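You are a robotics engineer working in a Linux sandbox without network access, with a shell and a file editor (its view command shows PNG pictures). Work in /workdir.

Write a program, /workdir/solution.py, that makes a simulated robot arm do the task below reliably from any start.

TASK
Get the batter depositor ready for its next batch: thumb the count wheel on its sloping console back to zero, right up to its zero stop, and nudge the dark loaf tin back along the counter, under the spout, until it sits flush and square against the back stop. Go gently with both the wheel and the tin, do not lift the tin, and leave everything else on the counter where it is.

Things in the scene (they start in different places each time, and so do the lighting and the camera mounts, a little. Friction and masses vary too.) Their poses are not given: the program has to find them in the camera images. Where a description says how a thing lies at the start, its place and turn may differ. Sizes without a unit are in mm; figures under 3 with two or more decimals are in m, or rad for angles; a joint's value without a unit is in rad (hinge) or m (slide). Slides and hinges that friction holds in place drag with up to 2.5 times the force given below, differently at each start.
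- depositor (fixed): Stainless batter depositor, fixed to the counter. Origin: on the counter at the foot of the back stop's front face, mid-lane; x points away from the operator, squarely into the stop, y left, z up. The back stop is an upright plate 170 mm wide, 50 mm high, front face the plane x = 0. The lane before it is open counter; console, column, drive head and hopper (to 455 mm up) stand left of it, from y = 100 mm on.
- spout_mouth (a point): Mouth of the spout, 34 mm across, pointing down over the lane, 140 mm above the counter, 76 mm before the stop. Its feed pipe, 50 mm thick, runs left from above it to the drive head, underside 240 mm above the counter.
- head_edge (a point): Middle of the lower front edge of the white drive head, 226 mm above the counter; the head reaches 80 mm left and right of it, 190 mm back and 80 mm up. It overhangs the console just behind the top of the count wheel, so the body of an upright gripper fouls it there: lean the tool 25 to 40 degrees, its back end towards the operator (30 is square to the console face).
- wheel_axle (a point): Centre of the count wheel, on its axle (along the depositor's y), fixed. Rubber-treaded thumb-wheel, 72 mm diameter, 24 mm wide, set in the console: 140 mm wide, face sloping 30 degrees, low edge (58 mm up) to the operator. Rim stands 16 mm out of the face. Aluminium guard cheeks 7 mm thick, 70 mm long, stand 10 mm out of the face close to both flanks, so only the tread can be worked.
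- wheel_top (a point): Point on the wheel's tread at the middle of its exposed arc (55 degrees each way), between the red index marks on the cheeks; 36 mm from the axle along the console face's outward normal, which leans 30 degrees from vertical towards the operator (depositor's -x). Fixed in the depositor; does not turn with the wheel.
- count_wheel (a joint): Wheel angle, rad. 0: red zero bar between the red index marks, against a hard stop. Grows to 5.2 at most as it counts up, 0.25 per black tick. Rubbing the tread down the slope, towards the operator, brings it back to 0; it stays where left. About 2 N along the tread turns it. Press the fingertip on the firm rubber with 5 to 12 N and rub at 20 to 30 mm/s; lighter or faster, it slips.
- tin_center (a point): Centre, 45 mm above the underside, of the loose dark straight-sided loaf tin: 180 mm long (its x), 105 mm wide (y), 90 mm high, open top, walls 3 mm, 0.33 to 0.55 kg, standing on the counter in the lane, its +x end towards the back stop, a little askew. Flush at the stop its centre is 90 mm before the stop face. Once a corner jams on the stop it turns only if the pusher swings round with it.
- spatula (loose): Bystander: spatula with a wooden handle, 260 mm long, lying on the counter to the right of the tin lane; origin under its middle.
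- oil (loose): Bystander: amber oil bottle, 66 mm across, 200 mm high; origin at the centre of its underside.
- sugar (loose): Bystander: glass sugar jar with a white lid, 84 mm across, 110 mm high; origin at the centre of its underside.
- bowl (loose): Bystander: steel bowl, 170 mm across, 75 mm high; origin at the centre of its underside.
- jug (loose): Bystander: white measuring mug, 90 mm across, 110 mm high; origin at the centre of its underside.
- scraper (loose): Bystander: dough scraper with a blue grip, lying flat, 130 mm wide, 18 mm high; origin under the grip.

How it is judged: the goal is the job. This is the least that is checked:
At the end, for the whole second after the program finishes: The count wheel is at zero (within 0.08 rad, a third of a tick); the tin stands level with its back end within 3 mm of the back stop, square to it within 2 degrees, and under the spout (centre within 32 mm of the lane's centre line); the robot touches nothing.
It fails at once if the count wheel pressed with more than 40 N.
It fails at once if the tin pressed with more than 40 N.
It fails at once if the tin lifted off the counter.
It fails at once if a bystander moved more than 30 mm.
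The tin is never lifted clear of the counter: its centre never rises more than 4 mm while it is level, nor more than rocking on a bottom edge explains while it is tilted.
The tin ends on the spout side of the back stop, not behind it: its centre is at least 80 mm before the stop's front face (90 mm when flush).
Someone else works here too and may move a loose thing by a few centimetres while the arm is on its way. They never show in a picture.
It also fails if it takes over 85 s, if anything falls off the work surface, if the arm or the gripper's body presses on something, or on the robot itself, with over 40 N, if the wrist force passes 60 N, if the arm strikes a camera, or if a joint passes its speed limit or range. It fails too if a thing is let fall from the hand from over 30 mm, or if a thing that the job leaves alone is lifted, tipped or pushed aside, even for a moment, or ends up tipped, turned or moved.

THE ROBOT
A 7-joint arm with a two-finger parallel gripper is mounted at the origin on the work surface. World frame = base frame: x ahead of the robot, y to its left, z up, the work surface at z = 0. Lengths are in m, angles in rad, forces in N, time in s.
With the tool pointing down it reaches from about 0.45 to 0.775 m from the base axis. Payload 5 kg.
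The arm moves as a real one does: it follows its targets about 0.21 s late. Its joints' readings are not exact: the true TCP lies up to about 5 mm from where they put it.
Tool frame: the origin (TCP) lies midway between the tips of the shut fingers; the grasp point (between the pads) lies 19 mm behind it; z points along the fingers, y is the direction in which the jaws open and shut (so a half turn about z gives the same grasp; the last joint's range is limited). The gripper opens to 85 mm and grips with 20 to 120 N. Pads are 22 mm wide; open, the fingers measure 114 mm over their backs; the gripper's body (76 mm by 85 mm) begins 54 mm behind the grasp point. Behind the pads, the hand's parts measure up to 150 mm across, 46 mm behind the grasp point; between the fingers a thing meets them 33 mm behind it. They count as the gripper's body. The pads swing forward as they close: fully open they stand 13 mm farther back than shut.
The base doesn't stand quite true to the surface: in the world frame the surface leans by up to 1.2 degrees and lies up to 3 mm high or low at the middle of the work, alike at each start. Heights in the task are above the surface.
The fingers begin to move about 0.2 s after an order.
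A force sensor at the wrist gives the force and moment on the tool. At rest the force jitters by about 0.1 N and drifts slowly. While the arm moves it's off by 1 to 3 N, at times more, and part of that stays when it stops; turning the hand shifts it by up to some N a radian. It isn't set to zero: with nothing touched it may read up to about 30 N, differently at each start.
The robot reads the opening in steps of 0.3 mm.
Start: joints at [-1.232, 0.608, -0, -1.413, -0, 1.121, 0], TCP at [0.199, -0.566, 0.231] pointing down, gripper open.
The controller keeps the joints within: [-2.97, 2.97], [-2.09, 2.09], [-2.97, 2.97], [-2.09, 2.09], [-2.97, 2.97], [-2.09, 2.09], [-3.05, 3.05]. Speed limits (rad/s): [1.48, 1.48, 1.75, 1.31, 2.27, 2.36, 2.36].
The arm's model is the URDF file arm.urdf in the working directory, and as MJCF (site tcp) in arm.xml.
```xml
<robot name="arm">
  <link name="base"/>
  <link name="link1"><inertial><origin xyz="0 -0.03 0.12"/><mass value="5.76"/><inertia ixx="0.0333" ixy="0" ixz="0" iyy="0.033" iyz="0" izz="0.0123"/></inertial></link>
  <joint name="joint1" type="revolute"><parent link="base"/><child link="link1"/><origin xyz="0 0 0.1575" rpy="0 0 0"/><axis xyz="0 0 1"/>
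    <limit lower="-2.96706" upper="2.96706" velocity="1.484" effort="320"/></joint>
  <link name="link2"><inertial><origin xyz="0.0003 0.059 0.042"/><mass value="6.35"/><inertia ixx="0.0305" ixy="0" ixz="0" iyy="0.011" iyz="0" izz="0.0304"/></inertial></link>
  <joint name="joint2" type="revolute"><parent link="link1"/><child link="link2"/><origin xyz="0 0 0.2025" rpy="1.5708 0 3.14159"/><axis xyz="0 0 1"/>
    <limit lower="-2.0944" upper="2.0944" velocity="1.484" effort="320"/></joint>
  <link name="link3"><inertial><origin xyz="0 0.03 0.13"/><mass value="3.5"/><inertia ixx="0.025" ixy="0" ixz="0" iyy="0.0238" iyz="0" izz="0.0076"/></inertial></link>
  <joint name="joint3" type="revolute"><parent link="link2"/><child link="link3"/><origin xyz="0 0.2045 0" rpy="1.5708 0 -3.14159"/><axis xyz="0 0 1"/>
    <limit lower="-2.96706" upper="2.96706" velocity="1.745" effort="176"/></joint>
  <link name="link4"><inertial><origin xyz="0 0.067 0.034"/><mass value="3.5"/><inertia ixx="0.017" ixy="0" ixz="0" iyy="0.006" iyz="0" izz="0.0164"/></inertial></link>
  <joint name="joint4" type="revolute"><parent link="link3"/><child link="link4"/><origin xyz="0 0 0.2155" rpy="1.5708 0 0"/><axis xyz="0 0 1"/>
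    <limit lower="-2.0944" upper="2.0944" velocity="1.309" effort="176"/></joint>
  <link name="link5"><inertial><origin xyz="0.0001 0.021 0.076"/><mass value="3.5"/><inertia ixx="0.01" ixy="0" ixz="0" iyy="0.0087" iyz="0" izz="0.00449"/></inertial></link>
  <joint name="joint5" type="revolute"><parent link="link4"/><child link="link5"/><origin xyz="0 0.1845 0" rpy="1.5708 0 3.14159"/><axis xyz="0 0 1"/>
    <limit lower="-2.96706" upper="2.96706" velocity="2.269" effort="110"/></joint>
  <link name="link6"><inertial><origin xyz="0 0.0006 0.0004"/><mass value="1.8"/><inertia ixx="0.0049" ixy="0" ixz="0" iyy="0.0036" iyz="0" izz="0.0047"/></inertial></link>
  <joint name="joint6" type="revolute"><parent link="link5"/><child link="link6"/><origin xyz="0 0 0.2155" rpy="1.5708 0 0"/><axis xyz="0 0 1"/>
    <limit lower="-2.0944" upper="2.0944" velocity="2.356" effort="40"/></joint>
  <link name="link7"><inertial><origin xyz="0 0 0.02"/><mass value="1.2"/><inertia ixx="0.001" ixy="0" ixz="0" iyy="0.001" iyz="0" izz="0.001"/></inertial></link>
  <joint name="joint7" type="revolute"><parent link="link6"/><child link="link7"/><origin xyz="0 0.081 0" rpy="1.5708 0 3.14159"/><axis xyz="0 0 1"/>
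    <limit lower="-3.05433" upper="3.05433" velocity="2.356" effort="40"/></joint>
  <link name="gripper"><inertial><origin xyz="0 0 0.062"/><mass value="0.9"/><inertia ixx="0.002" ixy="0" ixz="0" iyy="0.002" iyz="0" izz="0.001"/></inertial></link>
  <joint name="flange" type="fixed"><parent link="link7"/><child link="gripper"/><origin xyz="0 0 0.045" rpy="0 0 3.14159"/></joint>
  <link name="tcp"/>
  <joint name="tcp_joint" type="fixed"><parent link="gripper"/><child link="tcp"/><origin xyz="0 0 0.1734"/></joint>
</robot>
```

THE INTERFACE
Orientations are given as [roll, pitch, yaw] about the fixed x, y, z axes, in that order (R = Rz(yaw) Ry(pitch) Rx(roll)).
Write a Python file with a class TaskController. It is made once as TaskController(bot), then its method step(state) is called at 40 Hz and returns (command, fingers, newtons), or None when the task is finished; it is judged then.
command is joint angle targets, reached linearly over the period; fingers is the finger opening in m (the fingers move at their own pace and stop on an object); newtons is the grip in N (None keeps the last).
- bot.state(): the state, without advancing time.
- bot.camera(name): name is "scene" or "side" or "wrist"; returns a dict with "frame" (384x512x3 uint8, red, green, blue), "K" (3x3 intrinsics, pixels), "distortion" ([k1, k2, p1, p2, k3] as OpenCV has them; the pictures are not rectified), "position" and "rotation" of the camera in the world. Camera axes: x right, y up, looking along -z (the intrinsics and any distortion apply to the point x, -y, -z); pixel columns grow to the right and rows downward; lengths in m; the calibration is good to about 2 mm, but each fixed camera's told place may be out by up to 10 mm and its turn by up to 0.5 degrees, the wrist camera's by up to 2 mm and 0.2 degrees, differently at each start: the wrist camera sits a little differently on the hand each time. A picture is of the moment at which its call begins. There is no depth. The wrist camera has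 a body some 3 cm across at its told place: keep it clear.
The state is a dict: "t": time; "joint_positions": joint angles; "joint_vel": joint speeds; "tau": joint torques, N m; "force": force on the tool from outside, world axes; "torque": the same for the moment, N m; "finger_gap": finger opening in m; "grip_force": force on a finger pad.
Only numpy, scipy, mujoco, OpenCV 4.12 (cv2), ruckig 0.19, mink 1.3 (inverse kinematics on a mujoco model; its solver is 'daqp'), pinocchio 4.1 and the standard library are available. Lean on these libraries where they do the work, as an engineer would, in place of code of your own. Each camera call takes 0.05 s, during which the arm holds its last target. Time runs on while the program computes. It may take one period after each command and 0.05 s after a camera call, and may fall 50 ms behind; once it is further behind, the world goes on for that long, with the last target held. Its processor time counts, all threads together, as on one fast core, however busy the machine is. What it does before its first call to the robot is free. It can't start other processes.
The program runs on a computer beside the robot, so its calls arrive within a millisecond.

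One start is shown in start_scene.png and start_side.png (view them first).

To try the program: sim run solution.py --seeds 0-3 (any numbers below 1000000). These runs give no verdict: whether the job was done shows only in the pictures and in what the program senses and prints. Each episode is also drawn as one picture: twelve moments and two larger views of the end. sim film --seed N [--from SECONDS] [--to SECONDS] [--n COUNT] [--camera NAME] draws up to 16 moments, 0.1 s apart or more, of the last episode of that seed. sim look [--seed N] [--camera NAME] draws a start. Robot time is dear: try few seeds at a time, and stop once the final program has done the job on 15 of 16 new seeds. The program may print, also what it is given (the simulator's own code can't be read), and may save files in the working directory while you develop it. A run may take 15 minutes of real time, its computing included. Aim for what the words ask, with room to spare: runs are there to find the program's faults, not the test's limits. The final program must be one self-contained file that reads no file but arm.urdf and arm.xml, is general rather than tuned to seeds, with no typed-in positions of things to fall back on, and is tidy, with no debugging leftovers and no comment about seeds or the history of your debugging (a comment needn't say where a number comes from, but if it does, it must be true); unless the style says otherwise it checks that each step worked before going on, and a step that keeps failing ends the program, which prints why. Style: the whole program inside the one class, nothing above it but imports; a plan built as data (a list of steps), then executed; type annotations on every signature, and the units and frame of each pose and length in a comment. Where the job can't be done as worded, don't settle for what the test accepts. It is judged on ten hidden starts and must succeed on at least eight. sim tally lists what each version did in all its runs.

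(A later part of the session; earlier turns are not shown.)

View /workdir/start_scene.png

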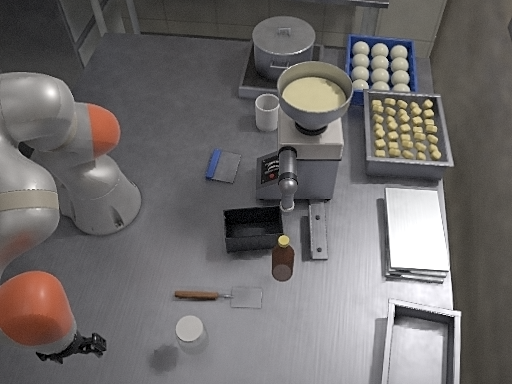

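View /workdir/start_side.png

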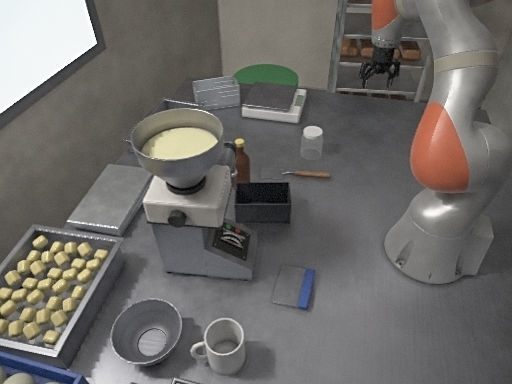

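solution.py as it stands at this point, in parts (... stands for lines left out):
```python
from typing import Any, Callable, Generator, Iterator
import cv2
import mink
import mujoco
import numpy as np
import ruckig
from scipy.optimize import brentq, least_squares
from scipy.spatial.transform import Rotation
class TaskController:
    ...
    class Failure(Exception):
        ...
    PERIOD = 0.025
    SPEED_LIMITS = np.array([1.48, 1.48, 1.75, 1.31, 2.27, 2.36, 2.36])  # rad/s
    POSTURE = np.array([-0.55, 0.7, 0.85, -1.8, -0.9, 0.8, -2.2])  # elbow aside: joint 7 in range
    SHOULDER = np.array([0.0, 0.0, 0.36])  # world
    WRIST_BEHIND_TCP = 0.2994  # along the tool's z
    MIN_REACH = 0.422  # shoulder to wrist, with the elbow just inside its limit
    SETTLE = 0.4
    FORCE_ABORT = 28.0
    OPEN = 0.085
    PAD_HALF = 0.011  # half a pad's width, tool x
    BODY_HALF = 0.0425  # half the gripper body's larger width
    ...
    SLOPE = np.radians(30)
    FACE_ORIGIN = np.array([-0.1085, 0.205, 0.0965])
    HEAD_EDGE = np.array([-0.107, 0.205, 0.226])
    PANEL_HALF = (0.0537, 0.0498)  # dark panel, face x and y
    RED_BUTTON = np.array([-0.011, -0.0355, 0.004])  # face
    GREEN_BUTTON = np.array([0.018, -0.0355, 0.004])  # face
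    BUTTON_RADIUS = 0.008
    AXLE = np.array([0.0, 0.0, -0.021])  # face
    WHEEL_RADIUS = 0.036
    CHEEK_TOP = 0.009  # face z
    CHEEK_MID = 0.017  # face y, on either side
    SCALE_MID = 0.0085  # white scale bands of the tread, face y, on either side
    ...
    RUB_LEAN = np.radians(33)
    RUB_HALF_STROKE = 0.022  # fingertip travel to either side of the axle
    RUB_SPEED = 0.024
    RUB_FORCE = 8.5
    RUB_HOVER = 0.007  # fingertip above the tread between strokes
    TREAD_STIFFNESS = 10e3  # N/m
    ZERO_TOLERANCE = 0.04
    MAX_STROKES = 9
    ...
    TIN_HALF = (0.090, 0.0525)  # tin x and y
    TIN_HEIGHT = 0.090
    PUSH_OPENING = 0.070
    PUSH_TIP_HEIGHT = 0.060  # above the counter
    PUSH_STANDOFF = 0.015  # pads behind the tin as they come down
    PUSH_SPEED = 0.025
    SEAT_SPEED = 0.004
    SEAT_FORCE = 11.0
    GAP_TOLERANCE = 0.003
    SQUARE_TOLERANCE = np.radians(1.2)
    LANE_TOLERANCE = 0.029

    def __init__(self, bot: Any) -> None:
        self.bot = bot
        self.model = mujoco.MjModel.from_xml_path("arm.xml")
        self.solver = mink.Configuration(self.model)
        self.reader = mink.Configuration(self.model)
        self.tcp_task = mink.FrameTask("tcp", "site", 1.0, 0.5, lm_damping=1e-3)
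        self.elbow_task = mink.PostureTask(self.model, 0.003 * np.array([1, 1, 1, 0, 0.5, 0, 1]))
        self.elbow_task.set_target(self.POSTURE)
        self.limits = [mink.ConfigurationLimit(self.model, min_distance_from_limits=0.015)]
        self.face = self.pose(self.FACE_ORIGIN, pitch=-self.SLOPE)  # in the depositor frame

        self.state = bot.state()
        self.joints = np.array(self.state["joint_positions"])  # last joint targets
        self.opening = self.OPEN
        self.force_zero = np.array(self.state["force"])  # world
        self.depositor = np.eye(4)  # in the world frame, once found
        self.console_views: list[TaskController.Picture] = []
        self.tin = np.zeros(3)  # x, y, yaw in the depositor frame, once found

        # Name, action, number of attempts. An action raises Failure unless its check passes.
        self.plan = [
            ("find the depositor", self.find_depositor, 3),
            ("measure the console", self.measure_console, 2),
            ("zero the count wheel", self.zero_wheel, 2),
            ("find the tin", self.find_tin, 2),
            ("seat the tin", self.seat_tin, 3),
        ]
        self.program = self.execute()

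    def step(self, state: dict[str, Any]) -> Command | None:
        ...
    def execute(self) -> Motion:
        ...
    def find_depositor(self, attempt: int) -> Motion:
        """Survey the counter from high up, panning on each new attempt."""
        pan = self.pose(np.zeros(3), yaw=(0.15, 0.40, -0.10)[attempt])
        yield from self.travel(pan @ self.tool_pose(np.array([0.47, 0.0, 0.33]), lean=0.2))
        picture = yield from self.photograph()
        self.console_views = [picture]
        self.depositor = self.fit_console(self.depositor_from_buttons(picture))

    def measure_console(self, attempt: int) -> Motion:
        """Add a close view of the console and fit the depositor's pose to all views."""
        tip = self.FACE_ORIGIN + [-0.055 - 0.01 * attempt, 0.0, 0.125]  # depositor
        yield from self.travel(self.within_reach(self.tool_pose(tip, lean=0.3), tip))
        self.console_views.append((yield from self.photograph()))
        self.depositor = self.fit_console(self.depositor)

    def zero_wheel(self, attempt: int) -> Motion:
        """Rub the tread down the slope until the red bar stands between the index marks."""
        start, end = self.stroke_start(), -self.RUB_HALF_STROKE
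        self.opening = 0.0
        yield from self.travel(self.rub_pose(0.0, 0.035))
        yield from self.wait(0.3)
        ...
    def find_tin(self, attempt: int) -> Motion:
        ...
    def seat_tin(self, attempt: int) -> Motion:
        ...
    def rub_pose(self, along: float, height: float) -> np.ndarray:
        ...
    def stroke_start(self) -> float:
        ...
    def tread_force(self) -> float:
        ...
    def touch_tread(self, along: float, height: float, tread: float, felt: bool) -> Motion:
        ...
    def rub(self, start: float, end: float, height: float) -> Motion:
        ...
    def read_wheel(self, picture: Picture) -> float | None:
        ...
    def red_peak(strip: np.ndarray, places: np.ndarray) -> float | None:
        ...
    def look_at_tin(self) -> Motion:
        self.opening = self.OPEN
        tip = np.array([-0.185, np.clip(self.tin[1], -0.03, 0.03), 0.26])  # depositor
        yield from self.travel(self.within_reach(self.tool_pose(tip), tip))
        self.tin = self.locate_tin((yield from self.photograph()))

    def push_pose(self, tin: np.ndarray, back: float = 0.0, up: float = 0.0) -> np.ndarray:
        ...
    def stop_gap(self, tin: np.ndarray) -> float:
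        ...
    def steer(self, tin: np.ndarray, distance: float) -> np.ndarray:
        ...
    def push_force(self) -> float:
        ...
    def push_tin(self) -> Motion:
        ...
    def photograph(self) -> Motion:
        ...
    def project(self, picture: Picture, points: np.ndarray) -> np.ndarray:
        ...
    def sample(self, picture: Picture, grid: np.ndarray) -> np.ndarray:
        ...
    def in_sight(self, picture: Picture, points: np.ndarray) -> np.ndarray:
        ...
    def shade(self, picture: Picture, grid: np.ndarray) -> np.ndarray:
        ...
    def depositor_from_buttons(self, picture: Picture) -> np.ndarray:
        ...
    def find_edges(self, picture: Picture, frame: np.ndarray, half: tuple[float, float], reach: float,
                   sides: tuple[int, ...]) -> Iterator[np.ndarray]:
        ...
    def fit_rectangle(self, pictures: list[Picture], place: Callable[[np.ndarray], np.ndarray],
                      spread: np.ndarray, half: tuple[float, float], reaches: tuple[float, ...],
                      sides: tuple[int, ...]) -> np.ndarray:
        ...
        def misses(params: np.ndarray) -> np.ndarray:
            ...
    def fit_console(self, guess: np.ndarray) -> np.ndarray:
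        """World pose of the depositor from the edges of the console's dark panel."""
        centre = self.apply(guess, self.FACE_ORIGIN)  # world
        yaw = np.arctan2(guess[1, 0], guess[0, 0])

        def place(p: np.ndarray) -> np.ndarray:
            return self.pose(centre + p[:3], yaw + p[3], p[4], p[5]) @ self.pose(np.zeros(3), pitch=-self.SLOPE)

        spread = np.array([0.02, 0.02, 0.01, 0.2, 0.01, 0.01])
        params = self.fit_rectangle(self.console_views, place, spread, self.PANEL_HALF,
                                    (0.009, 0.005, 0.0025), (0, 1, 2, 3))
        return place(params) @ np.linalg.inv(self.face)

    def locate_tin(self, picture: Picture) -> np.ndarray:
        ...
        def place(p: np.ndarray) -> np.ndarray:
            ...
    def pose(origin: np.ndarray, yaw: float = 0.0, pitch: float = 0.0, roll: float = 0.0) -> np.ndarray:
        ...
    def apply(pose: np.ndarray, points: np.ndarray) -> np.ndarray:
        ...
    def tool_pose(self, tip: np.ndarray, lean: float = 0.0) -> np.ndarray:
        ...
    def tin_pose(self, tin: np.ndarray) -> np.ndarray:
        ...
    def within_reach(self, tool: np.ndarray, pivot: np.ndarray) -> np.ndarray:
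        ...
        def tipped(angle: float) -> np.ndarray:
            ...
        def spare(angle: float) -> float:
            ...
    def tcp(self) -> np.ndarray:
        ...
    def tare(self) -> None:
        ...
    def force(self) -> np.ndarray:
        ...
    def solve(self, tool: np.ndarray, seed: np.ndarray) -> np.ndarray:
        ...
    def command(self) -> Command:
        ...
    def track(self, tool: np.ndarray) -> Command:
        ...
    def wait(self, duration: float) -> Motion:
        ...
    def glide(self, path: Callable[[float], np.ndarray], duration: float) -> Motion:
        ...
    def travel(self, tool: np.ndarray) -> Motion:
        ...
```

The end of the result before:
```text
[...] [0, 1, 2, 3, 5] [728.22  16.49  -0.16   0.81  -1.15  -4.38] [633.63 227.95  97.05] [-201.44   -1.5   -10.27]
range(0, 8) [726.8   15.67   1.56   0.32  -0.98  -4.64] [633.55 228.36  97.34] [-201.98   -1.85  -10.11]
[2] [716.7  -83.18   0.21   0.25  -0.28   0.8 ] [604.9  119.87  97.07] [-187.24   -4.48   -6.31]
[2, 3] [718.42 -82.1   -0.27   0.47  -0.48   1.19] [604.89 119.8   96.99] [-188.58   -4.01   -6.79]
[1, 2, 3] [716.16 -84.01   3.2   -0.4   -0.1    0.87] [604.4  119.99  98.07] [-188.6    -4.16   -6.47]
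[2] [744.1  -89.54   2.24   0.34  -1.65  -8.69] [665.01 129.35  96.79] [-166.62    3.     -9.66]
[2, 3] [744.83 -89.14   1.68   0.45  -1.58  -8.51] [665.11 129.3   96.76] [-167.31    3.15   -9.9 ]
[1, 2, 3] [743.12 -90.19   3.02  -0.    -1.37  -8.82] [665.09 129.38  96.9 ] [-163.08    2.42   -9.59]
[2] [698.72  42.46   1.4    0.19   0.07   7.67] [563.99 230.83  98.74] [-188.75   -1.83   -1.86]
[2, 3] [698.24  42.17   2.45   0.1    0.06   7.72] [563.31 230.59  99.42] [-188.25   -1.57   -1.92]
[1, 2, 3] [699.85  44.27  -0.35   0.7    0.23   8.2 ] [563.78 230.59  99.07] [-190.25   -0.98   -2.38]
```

```bash
cd /workdir; python - <<'E'
s=open('solution.py').read()
s=s.replace("(0.15, 0.40, -0.10)","(0.28, 0.52, 0.04)").replace("[-0.185, np.clip(self.tin[1], -0.03, 0.03), 0.26]","[-0.19, np.clip(self.tin[1], -0.03, 0.03), 0.275]").replace("0.2, 0.01, 0.01]","0.2, 0.007, 0.007]").replace("GAP_TOLERANCE = 0.003","GAP_TOLERANCE = 0.006")
s=s.replace("[-0.055 - 0.01 * attempt, 0.0, 0.125]","[-0.035 - 0.01 * attempt, 0.0, 0.085]").replace("self.tool_pose(tip, lean=0.3)","self.tool_pose(tip, lean=0.45)")
open('solution.py','w').write(s)
E
cat > dev/log_tail.py <<'E'


import pickle, time
Base=TaskController
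class TaskController(Base):
    def __init__(s,bot):
        super().__init__(bot); s.L=[];s.P=[]
    def photograph(s,*a,**k):
        p=yield from super().photograph(*a,**k)
        s.P.append(dict(p,image=p['image'].astype('u1'),t=s.state['t']));return p
    def read_wheel(s,p):
        a=super().read_wheel(p);print(f"t={s.state['t']:.1f} wheel",a);return a
    def locate_tin(s,p):
        a=super().locate_tin(p);print(f"t={s.state['t']:.1f} tin",(a*[1e3,1e3,57.3]).round(2));return a
    def step(s,st):
        c=super().step(st);g=s.program;N=[]
        while g is not None and g.gi_frame is not None: N.append(g.gi_code.co_name);g=g.gi_yieldfrom
        s.L.append(dict(st,cmd=s.joints.copy(),zero=s.force_zero.copy(),ph=N))
        if c is None or 84.<st['t']<84.06:
            D=s.depositor;n=f'data/run_{D[0,3]*1e3:.0f}_{D[1,3]*1e3:.0f}_{int(time.time())%100000}.pkl'
            print(n,D[:3,3].round(4),Rotation.from_matrix(D[:3,:3]).as_euler('xyz',degrees=True).round(2))
            pickle.dump(dict(L=s.L,P=s.P,D=D),open(n,'wb'))
        return c
E
cat > dev/go.sh <<'E'
cat solution.py dev/log_tail.py > dev/logged.py; sim run dev/logged.py --seeds $1
E
cat > dev/an.py <<'E'
from dev.off import *
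import sys
def load(f):
    r=pickle.load(open(f,'rb'));s=mk();s.depositor=D=r['D'];Di=np.linalg.inv(D)
    def fk(q): s.state=dict(joint_positions=q);return Di@s.tcp()
    for l in r['L']:
        l['T']=fk(l['joint_positions']);l['C']=fk(l['cmd']);l['F']=D[:3,:3].T@(l['force']-l['zero']);l['M']=D[:3,:3].T@l['torque']
    return r,s
def plot(series,t,W=1800,H=260):
    out=[]
    for name,Y in series:
        Y=np.array(Y).reshape(len(t),-1);im=np.full((H,W,3),255,'u1');lo,hi=Y.min(),Y.max()+1e-6
        st=10**np.floor(np.log10((hi-lo)/2));st*=(1 if (hi-lo)/st<10 else 2)
        y=lambda v:(H-10-(v-lo)/(hi-lo)*(H-30));x=lambda v:(50+(v-t[0])/(t[-1]-t[0])*(W-60))
        for g in np.arange(np.ceil(lo/st)*st,hi,st): cv2.line(im,(50,int(y(g))),(W,int(y(g))),(220,)*3);cv2.putText(im,f'{g:.3g}',(0,int(y(g))+4),0,.4,(0,0,0))
        for g in np.arange(np.ceil(t[0]),t[-1]): cv2.line(im,(int(x(g)),0),(int(x(g)),H),(220,)*3);cv2.putText(im,f'{g:.0f}',(int(x(g)),H-1),0,.4,(0,0,0))
        for k in range(Y.shape[1]): cv2.polylines(im,[np.c_[x(t),y(Y[:,k])].astype('i4')],False,[(0,0,220),(0,150,0),(220,0,0),(0,0,0)][k],1,cv2.LINE_AA)
        cv2.putText(im,name,(60,14),0,.5,(0,0,0));out.append(im)
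    return cv2.vconcat(out)
if __name__=='__main__':
    r,s=load(sys.argv[1]);Fi=np.linalg.inv(s.face)
    L=[l for l in r['L'] if 'zero_wheel' in l['ph'] and 'travel' not in l['ph']];t=np.array([l['t'] for l in L])
    a=plot([('wheel F tool: r=-x(upslope) g=y b=press',[(l['T'][:3,:3].T@l['F'])*[-1,1,-1] for l in L]),('face x',[[(Fi@l[k])[0,3]*1e3 for k in 'TC'] for l in L]),('face z',[[min((Fi@l[k])[2,3]*1e3,25) for k in 'TC'] for l in L])],t)
    L=[l for l in r['L'] if 'push_tin' in l['ph'] and 'travel' not in l['ph']];t=np.array([l['t'] for l in L])
    if L: a=cv2.vconcat([a,plot([('push F',[l['F'] for l in L]),('M',[l['M']-L[0]['M'] for l in L]),('x',[[l[k][0,3]*1e3 for k in 'TC'] for l in L])],t)])
    cv2.imwrite('z.png',a)
    I=[p['image'] for p in r['P']];I+=[I[0]*0]*(-len(I)%4)
    cv2.imwrite('z1.png',cv2.vconcat([cv2.hconcat(I[k:k+4]) for k in range(0,len(I),4)])[...,::-1])
E
sh dev/go.sh 2; python -m dev.an $(ls -t data/run*|head -1)
```

View /workdir/z.png

View /workdir/z1.png

```text
seed 2: ran (41.0 s, 0.33 s of it while the program computed)
  peaks (forces smoothed over 0.04 s; joint_speed as a share of its limit): {'wrist_N': 37.76, 'joint_speed': 0.65}
  printed:
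    t=6.9 wheel None
    t=12.7 wheel None
    t=17.1 wheel 0.28243632258458057
    t=21.6 wheel 0.004504883156247951
    t=24.9 tin [-163.06    5.27  -10.1 ]
    t=39.5 tin [-80.55  -5.25   0.13]
    Tin: gap -9.5 mm, off centre -5.2 mm, skew 0.13 deg
    Done: the wheel is at zero and the tin is against the stop.
    data/run_740_-90_17857.pkl [ 0.7403 -0.0905  0.0057] [-0.46 -1.13 -8.96]
seed 2 drawn, picture: /workdir/pics/film_9_2.png
1 run
```

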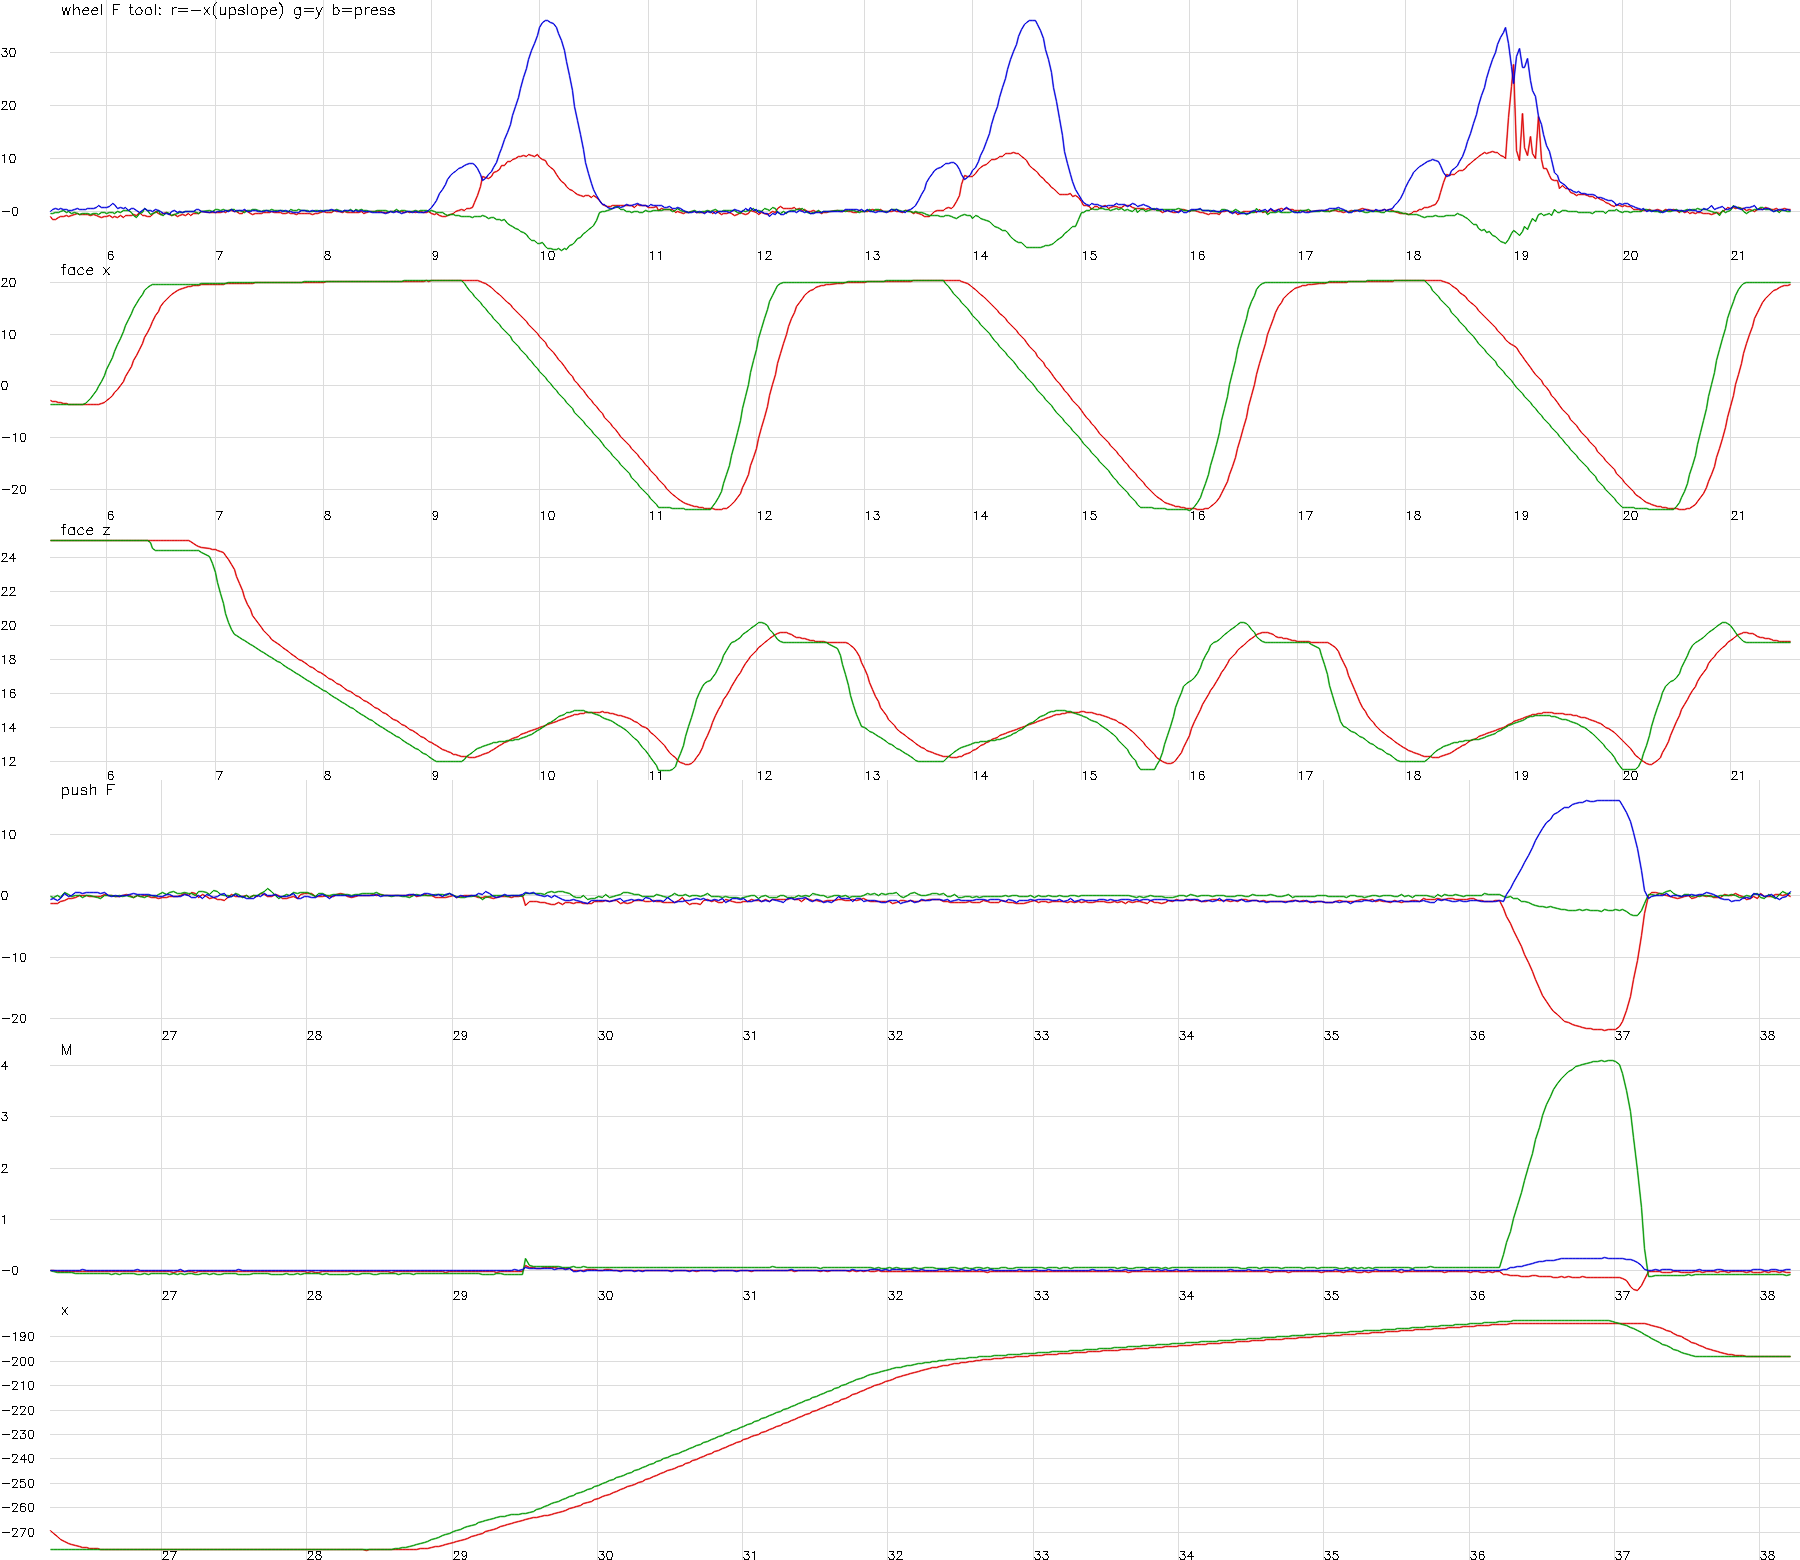

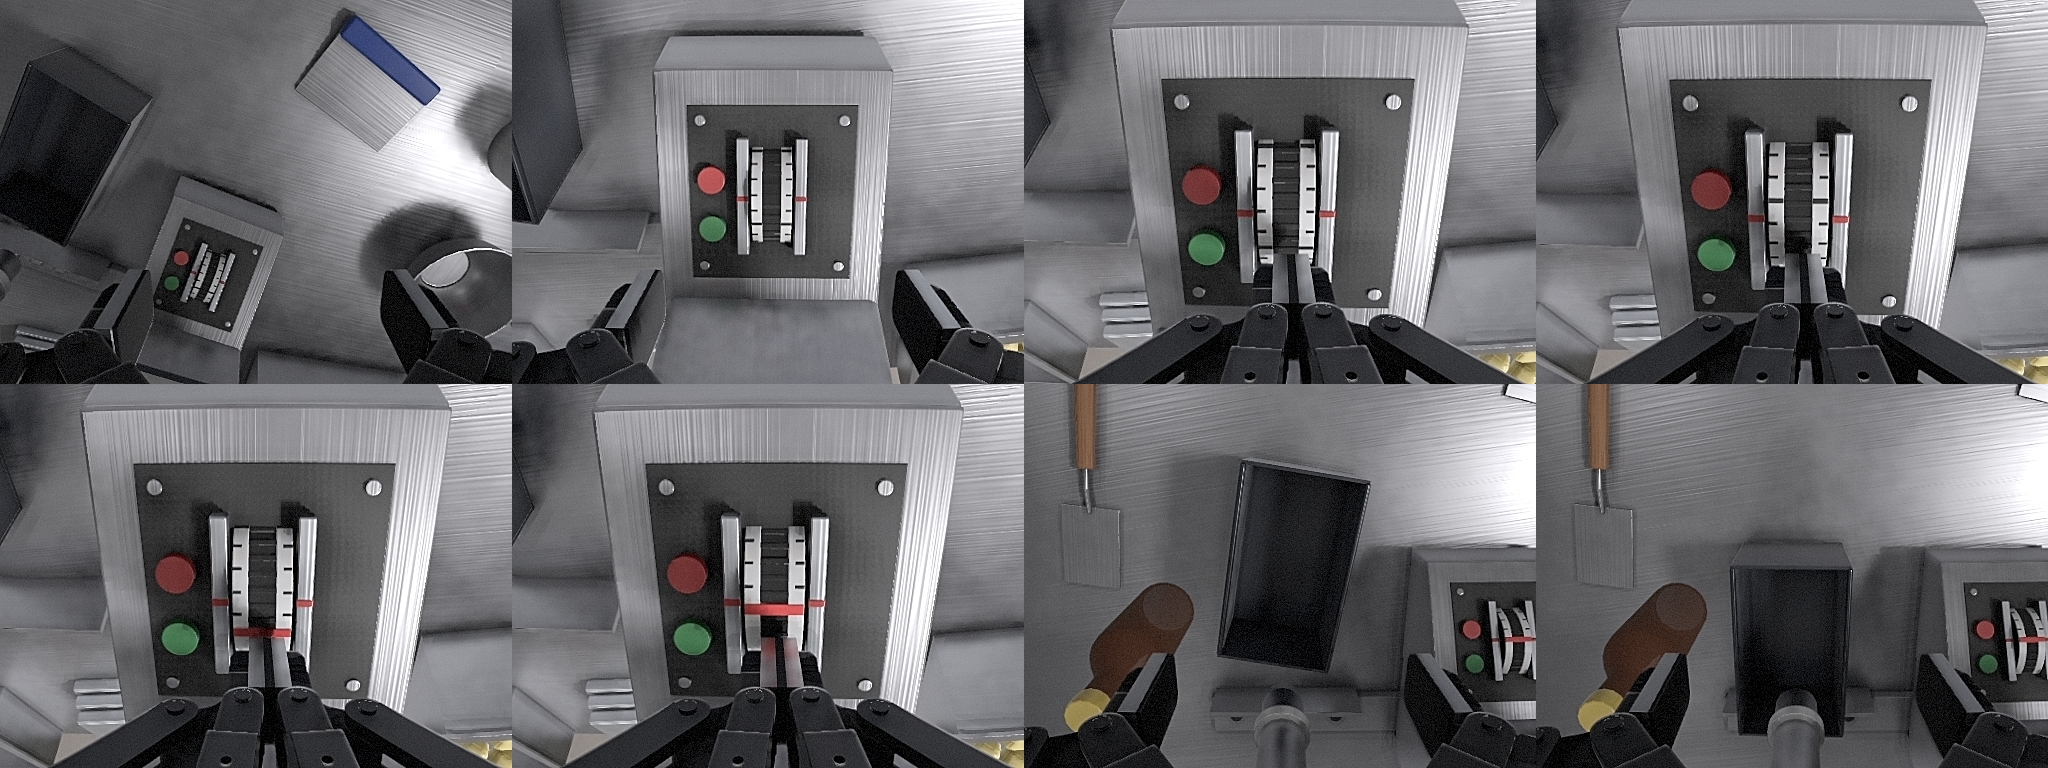

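```bash
cd /workdir; cat > dev/prof_tail.py <<'E'

B2=TaskController
class TaskController(B2):
    def __init__(s,bot):
        super().__init__(bot); s.plan=s.plan[:2]+[('p',s.zero_wheel,1)]
    def zero_wheel(s,a):
        s.opening=0.
        yield from s.travel(s.rub_pose(0,.035));yield from s.wait(.5)
        yield from s.glide(lambda u:s.rub_pose(.02*u,.035-.03*u),.8)
        yield from s.photograph()
        prev=.02;h=.005
        for al in np.arange(.02,-.021,-.004):
            yield from s.glide(lambda u:s.rub_pose(prev+(al-prev)*u,h),.2);yield from s.wait(.3);s.tare()
            while s.tread_force()<8 and h>-.008:
                h-=.0025*s.PERIOD;yield s.track(s.rub_pose(al,h))
            yield from s.wait(.5)
            yield from s.glide(lambda u:s.rub_pose(al,h+.004*u),.2);h+=.004;prev=al
        yield from s.wait(.3)
E
cat solution.py dev/log_tail.py dev/prof_tail.py > dev/prof.py; sim run dev/prof.py --seeds 2; python -m dev.an $(ls -t data/run*|head -1)
cat > dev/pr.py <<'E'
from dev.an import *
r,s=load(sys.argv[1]);ax=s.apply(s.face,s.AXLE)
L=[l for l in r['L'] if 'zero_wheel' in l['ph'] and l['ph'][-1] in('zero_wheel','wait')]
d={}
for l in L:
    f=lambda T:s.apply(np.linalg.inv(T),ax)*1e3
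    a=f(l['T']);c=f(l['C']);F=(l['T'][:3,:3].T@l['F'])*[-1,1,-1]
    d.setdefault(round(c[0]),[]).append(np.r_[a[2],c[2],F])
for k,v in d.items():
    v=np.array(v);w=v[v[:,4]>1.2]
    if len(w)>3:
        p=np.polyfit(w[:,4],w[:,0],1);print(k,'surface',p[1].round(2),'K',(-1/p[0]).round(1),'last',w[-1].round(2))
E
python -m dev.pr $(ls -t data/run*|head -1)
```

View /workdir/z.png

```text
seed 2: ran (40.83 s)
  peaks (forces smoothed over 0.04 s; joint_speed as a share of its limit): {'wrist_N': 22.47, 'joint_speed': 0.65}
  printed:
    Done: the wheel is at zero and the tin is against the stop.
    data/run_740_-90_17937.pkl [ 0.7403 -0.0905  0.0057] [-0.46 -1.13 -8.96]
seed 2 drawn, picture: /workdir/pics/film_10_2.png
1 run
0 surface 36.18 K 41.6 last [35.66 35.32 -2.54 -3.54 22.28]
20 surface 33.83 K 10.5 last [32.67 32.43  1.74 -1.7  11.99]
16 surface 35.04 K 14.7 last [34.1  33.85  0.4  -1.79 13.56]
12 surface 35.82 K 20.1 last [35.01 34.75 -0.56 -2.1  16.18]
8 surface 36.15 K 28.3 last [35.49 35.2  -1.76 -2.72 18.76]
4 surface 36.2 K 39.4 last [35.66 35.32 -2.44 -3.48 21.69]
-4 surface 36.15 K 42.2 last [35.65 35.32 -2.52 -3.94 21.49]
-8 surface 36.13 K 32.4 last [35.51 35.2  -2.6  -3.44 20.3 ]
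-12 surface 35.84 K 24.0 last [35.14 34.87 -1.73 -2.5  17.07]
-16 surface 35.12 K 19.8 last [34.31 34.03 -1.3  -2.36 16.23]
-20 surface 34.07 K 14.8 last [33.79 36.87 -0.92 -0.15  2.02]
```

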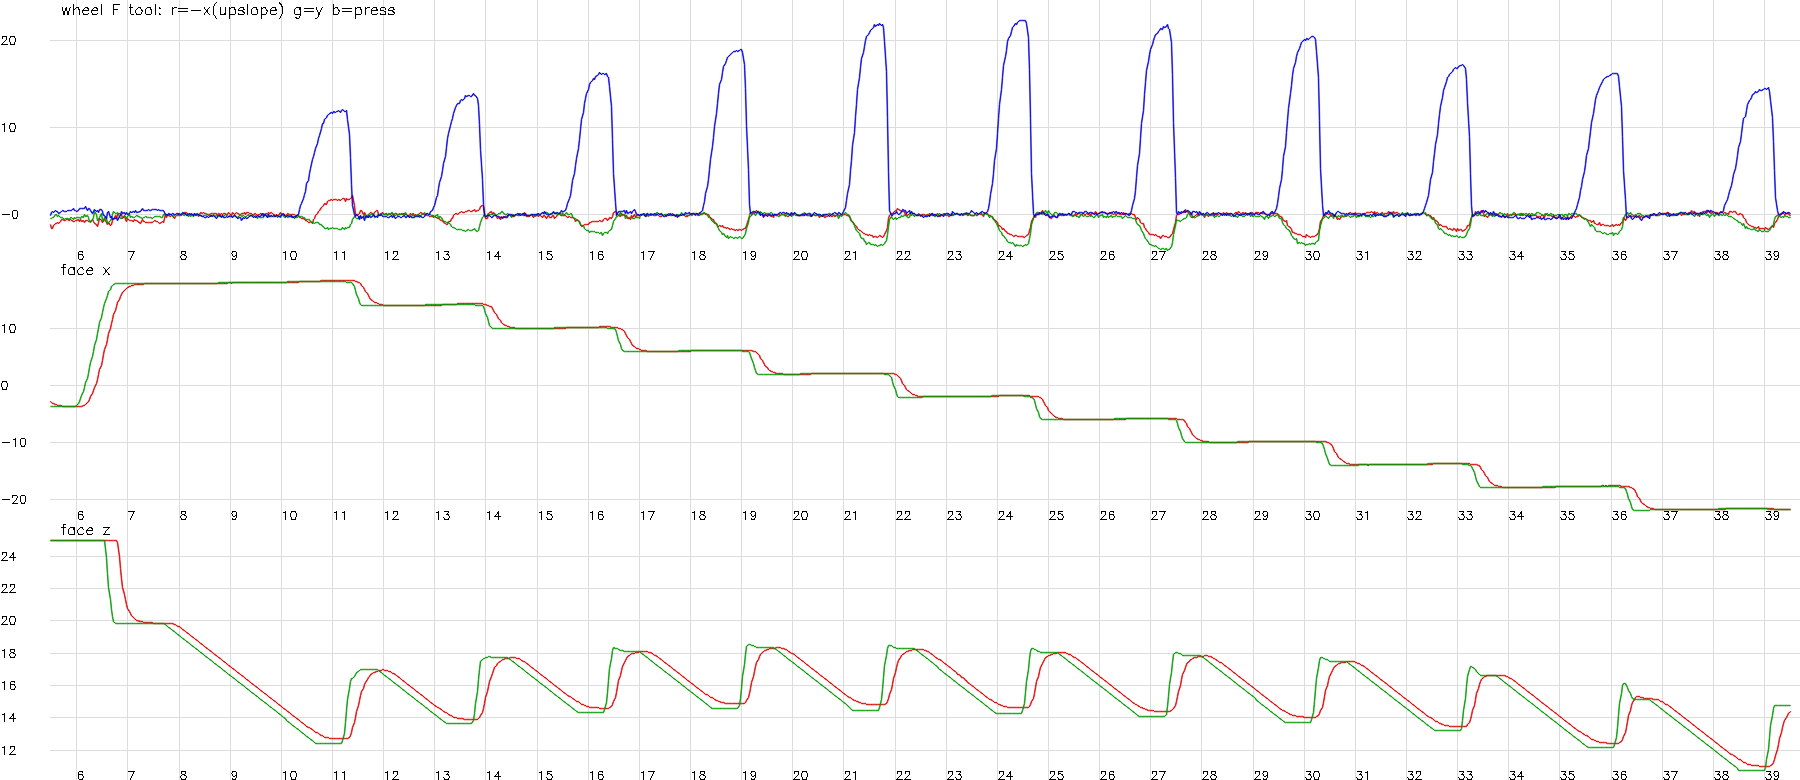

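```bash
cd /workdir; cat > dev/st.py <<'E'
from dev.an import *
r,s=load(sys.argv[1]);P=[dict(p,image=p['image'].astype('f4')) for p in r['P']];row=[]
for S in ([0,1],[0,1,-2],[1,-2],[-2],[0,1,2,-2]):
    s.console_views=[P[i] for i in S];D=s.depositor=s.fit_console(r['D'])
    print(S,show(D),show(D@s.face)[:3],(s.locate_tin(P[-2])*[1e3,1e3,57.3]).round(2),(s.locate_tin(P[-1])*[1e3,1e3,57.3]).round(2))
    X,Y=np.meshgrid(np.arange(-.06,.04,.00025),np.arange(.11,-.11,-.00025));im=s.sample(P[-2],s.apply(D,np.stack([X,Y,X*0+.05],-1)))*2
    im[::6,240]=(255,0,0);im[100,::6]=(255,0,0);im[780,::6]=(255,0,0);row.append(im)
cv2.imwrite('z.png',np.clip(cv2.hconcat(row),0,255)[...,::-1].astype('u1'))
E
python -m dev.st data/run_740_-90_17857.pkl
```

View /workdir/z.png

View /workdir/pics/film_9_2.png

```text
[0, 1] [740.27 -90.45   5.63  -0.45  -1.12  -8.96] [663.31 129.97  98.37] [-163.07    5.27  -10.11] [-80.56  -5.25   0.12]
[0, 1, -2] [743.25 -89.46   4.    -0.03  -1.28  -8.61] [664.57 129.84  97.96] [-165.96    5.37  -10.36] [-83.76  -5.6   -0.07]
[1, -2] [743.19 -88.87   2.3    0.19  -0.53  -8.41] [664.92 129.62  98.46] [-165.94    5.38  -10.52] [-85.74  -5.68  -0.38]
Traceback (most recent call last):
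  File "/workdir/dev/st.py", line 4, in <module>
    s.console_views=[P[i] for i in S];D=s.depositor=s.fit_console(r['D'])
                                                    ~~~~~~~~~~~~~^^^^^^^^
  File "/workdir/solution.py", line 434, in fit_console
    params = self.fit_rectangle(self.console_views, place, spread, self.PANEL_HALF,
  File "/workdir/solution.py", line 418, in fit_rectangle
    raise self.Failure("too few edges in the picture")
solution.TaskController.Failure: too few edges in the picture
```

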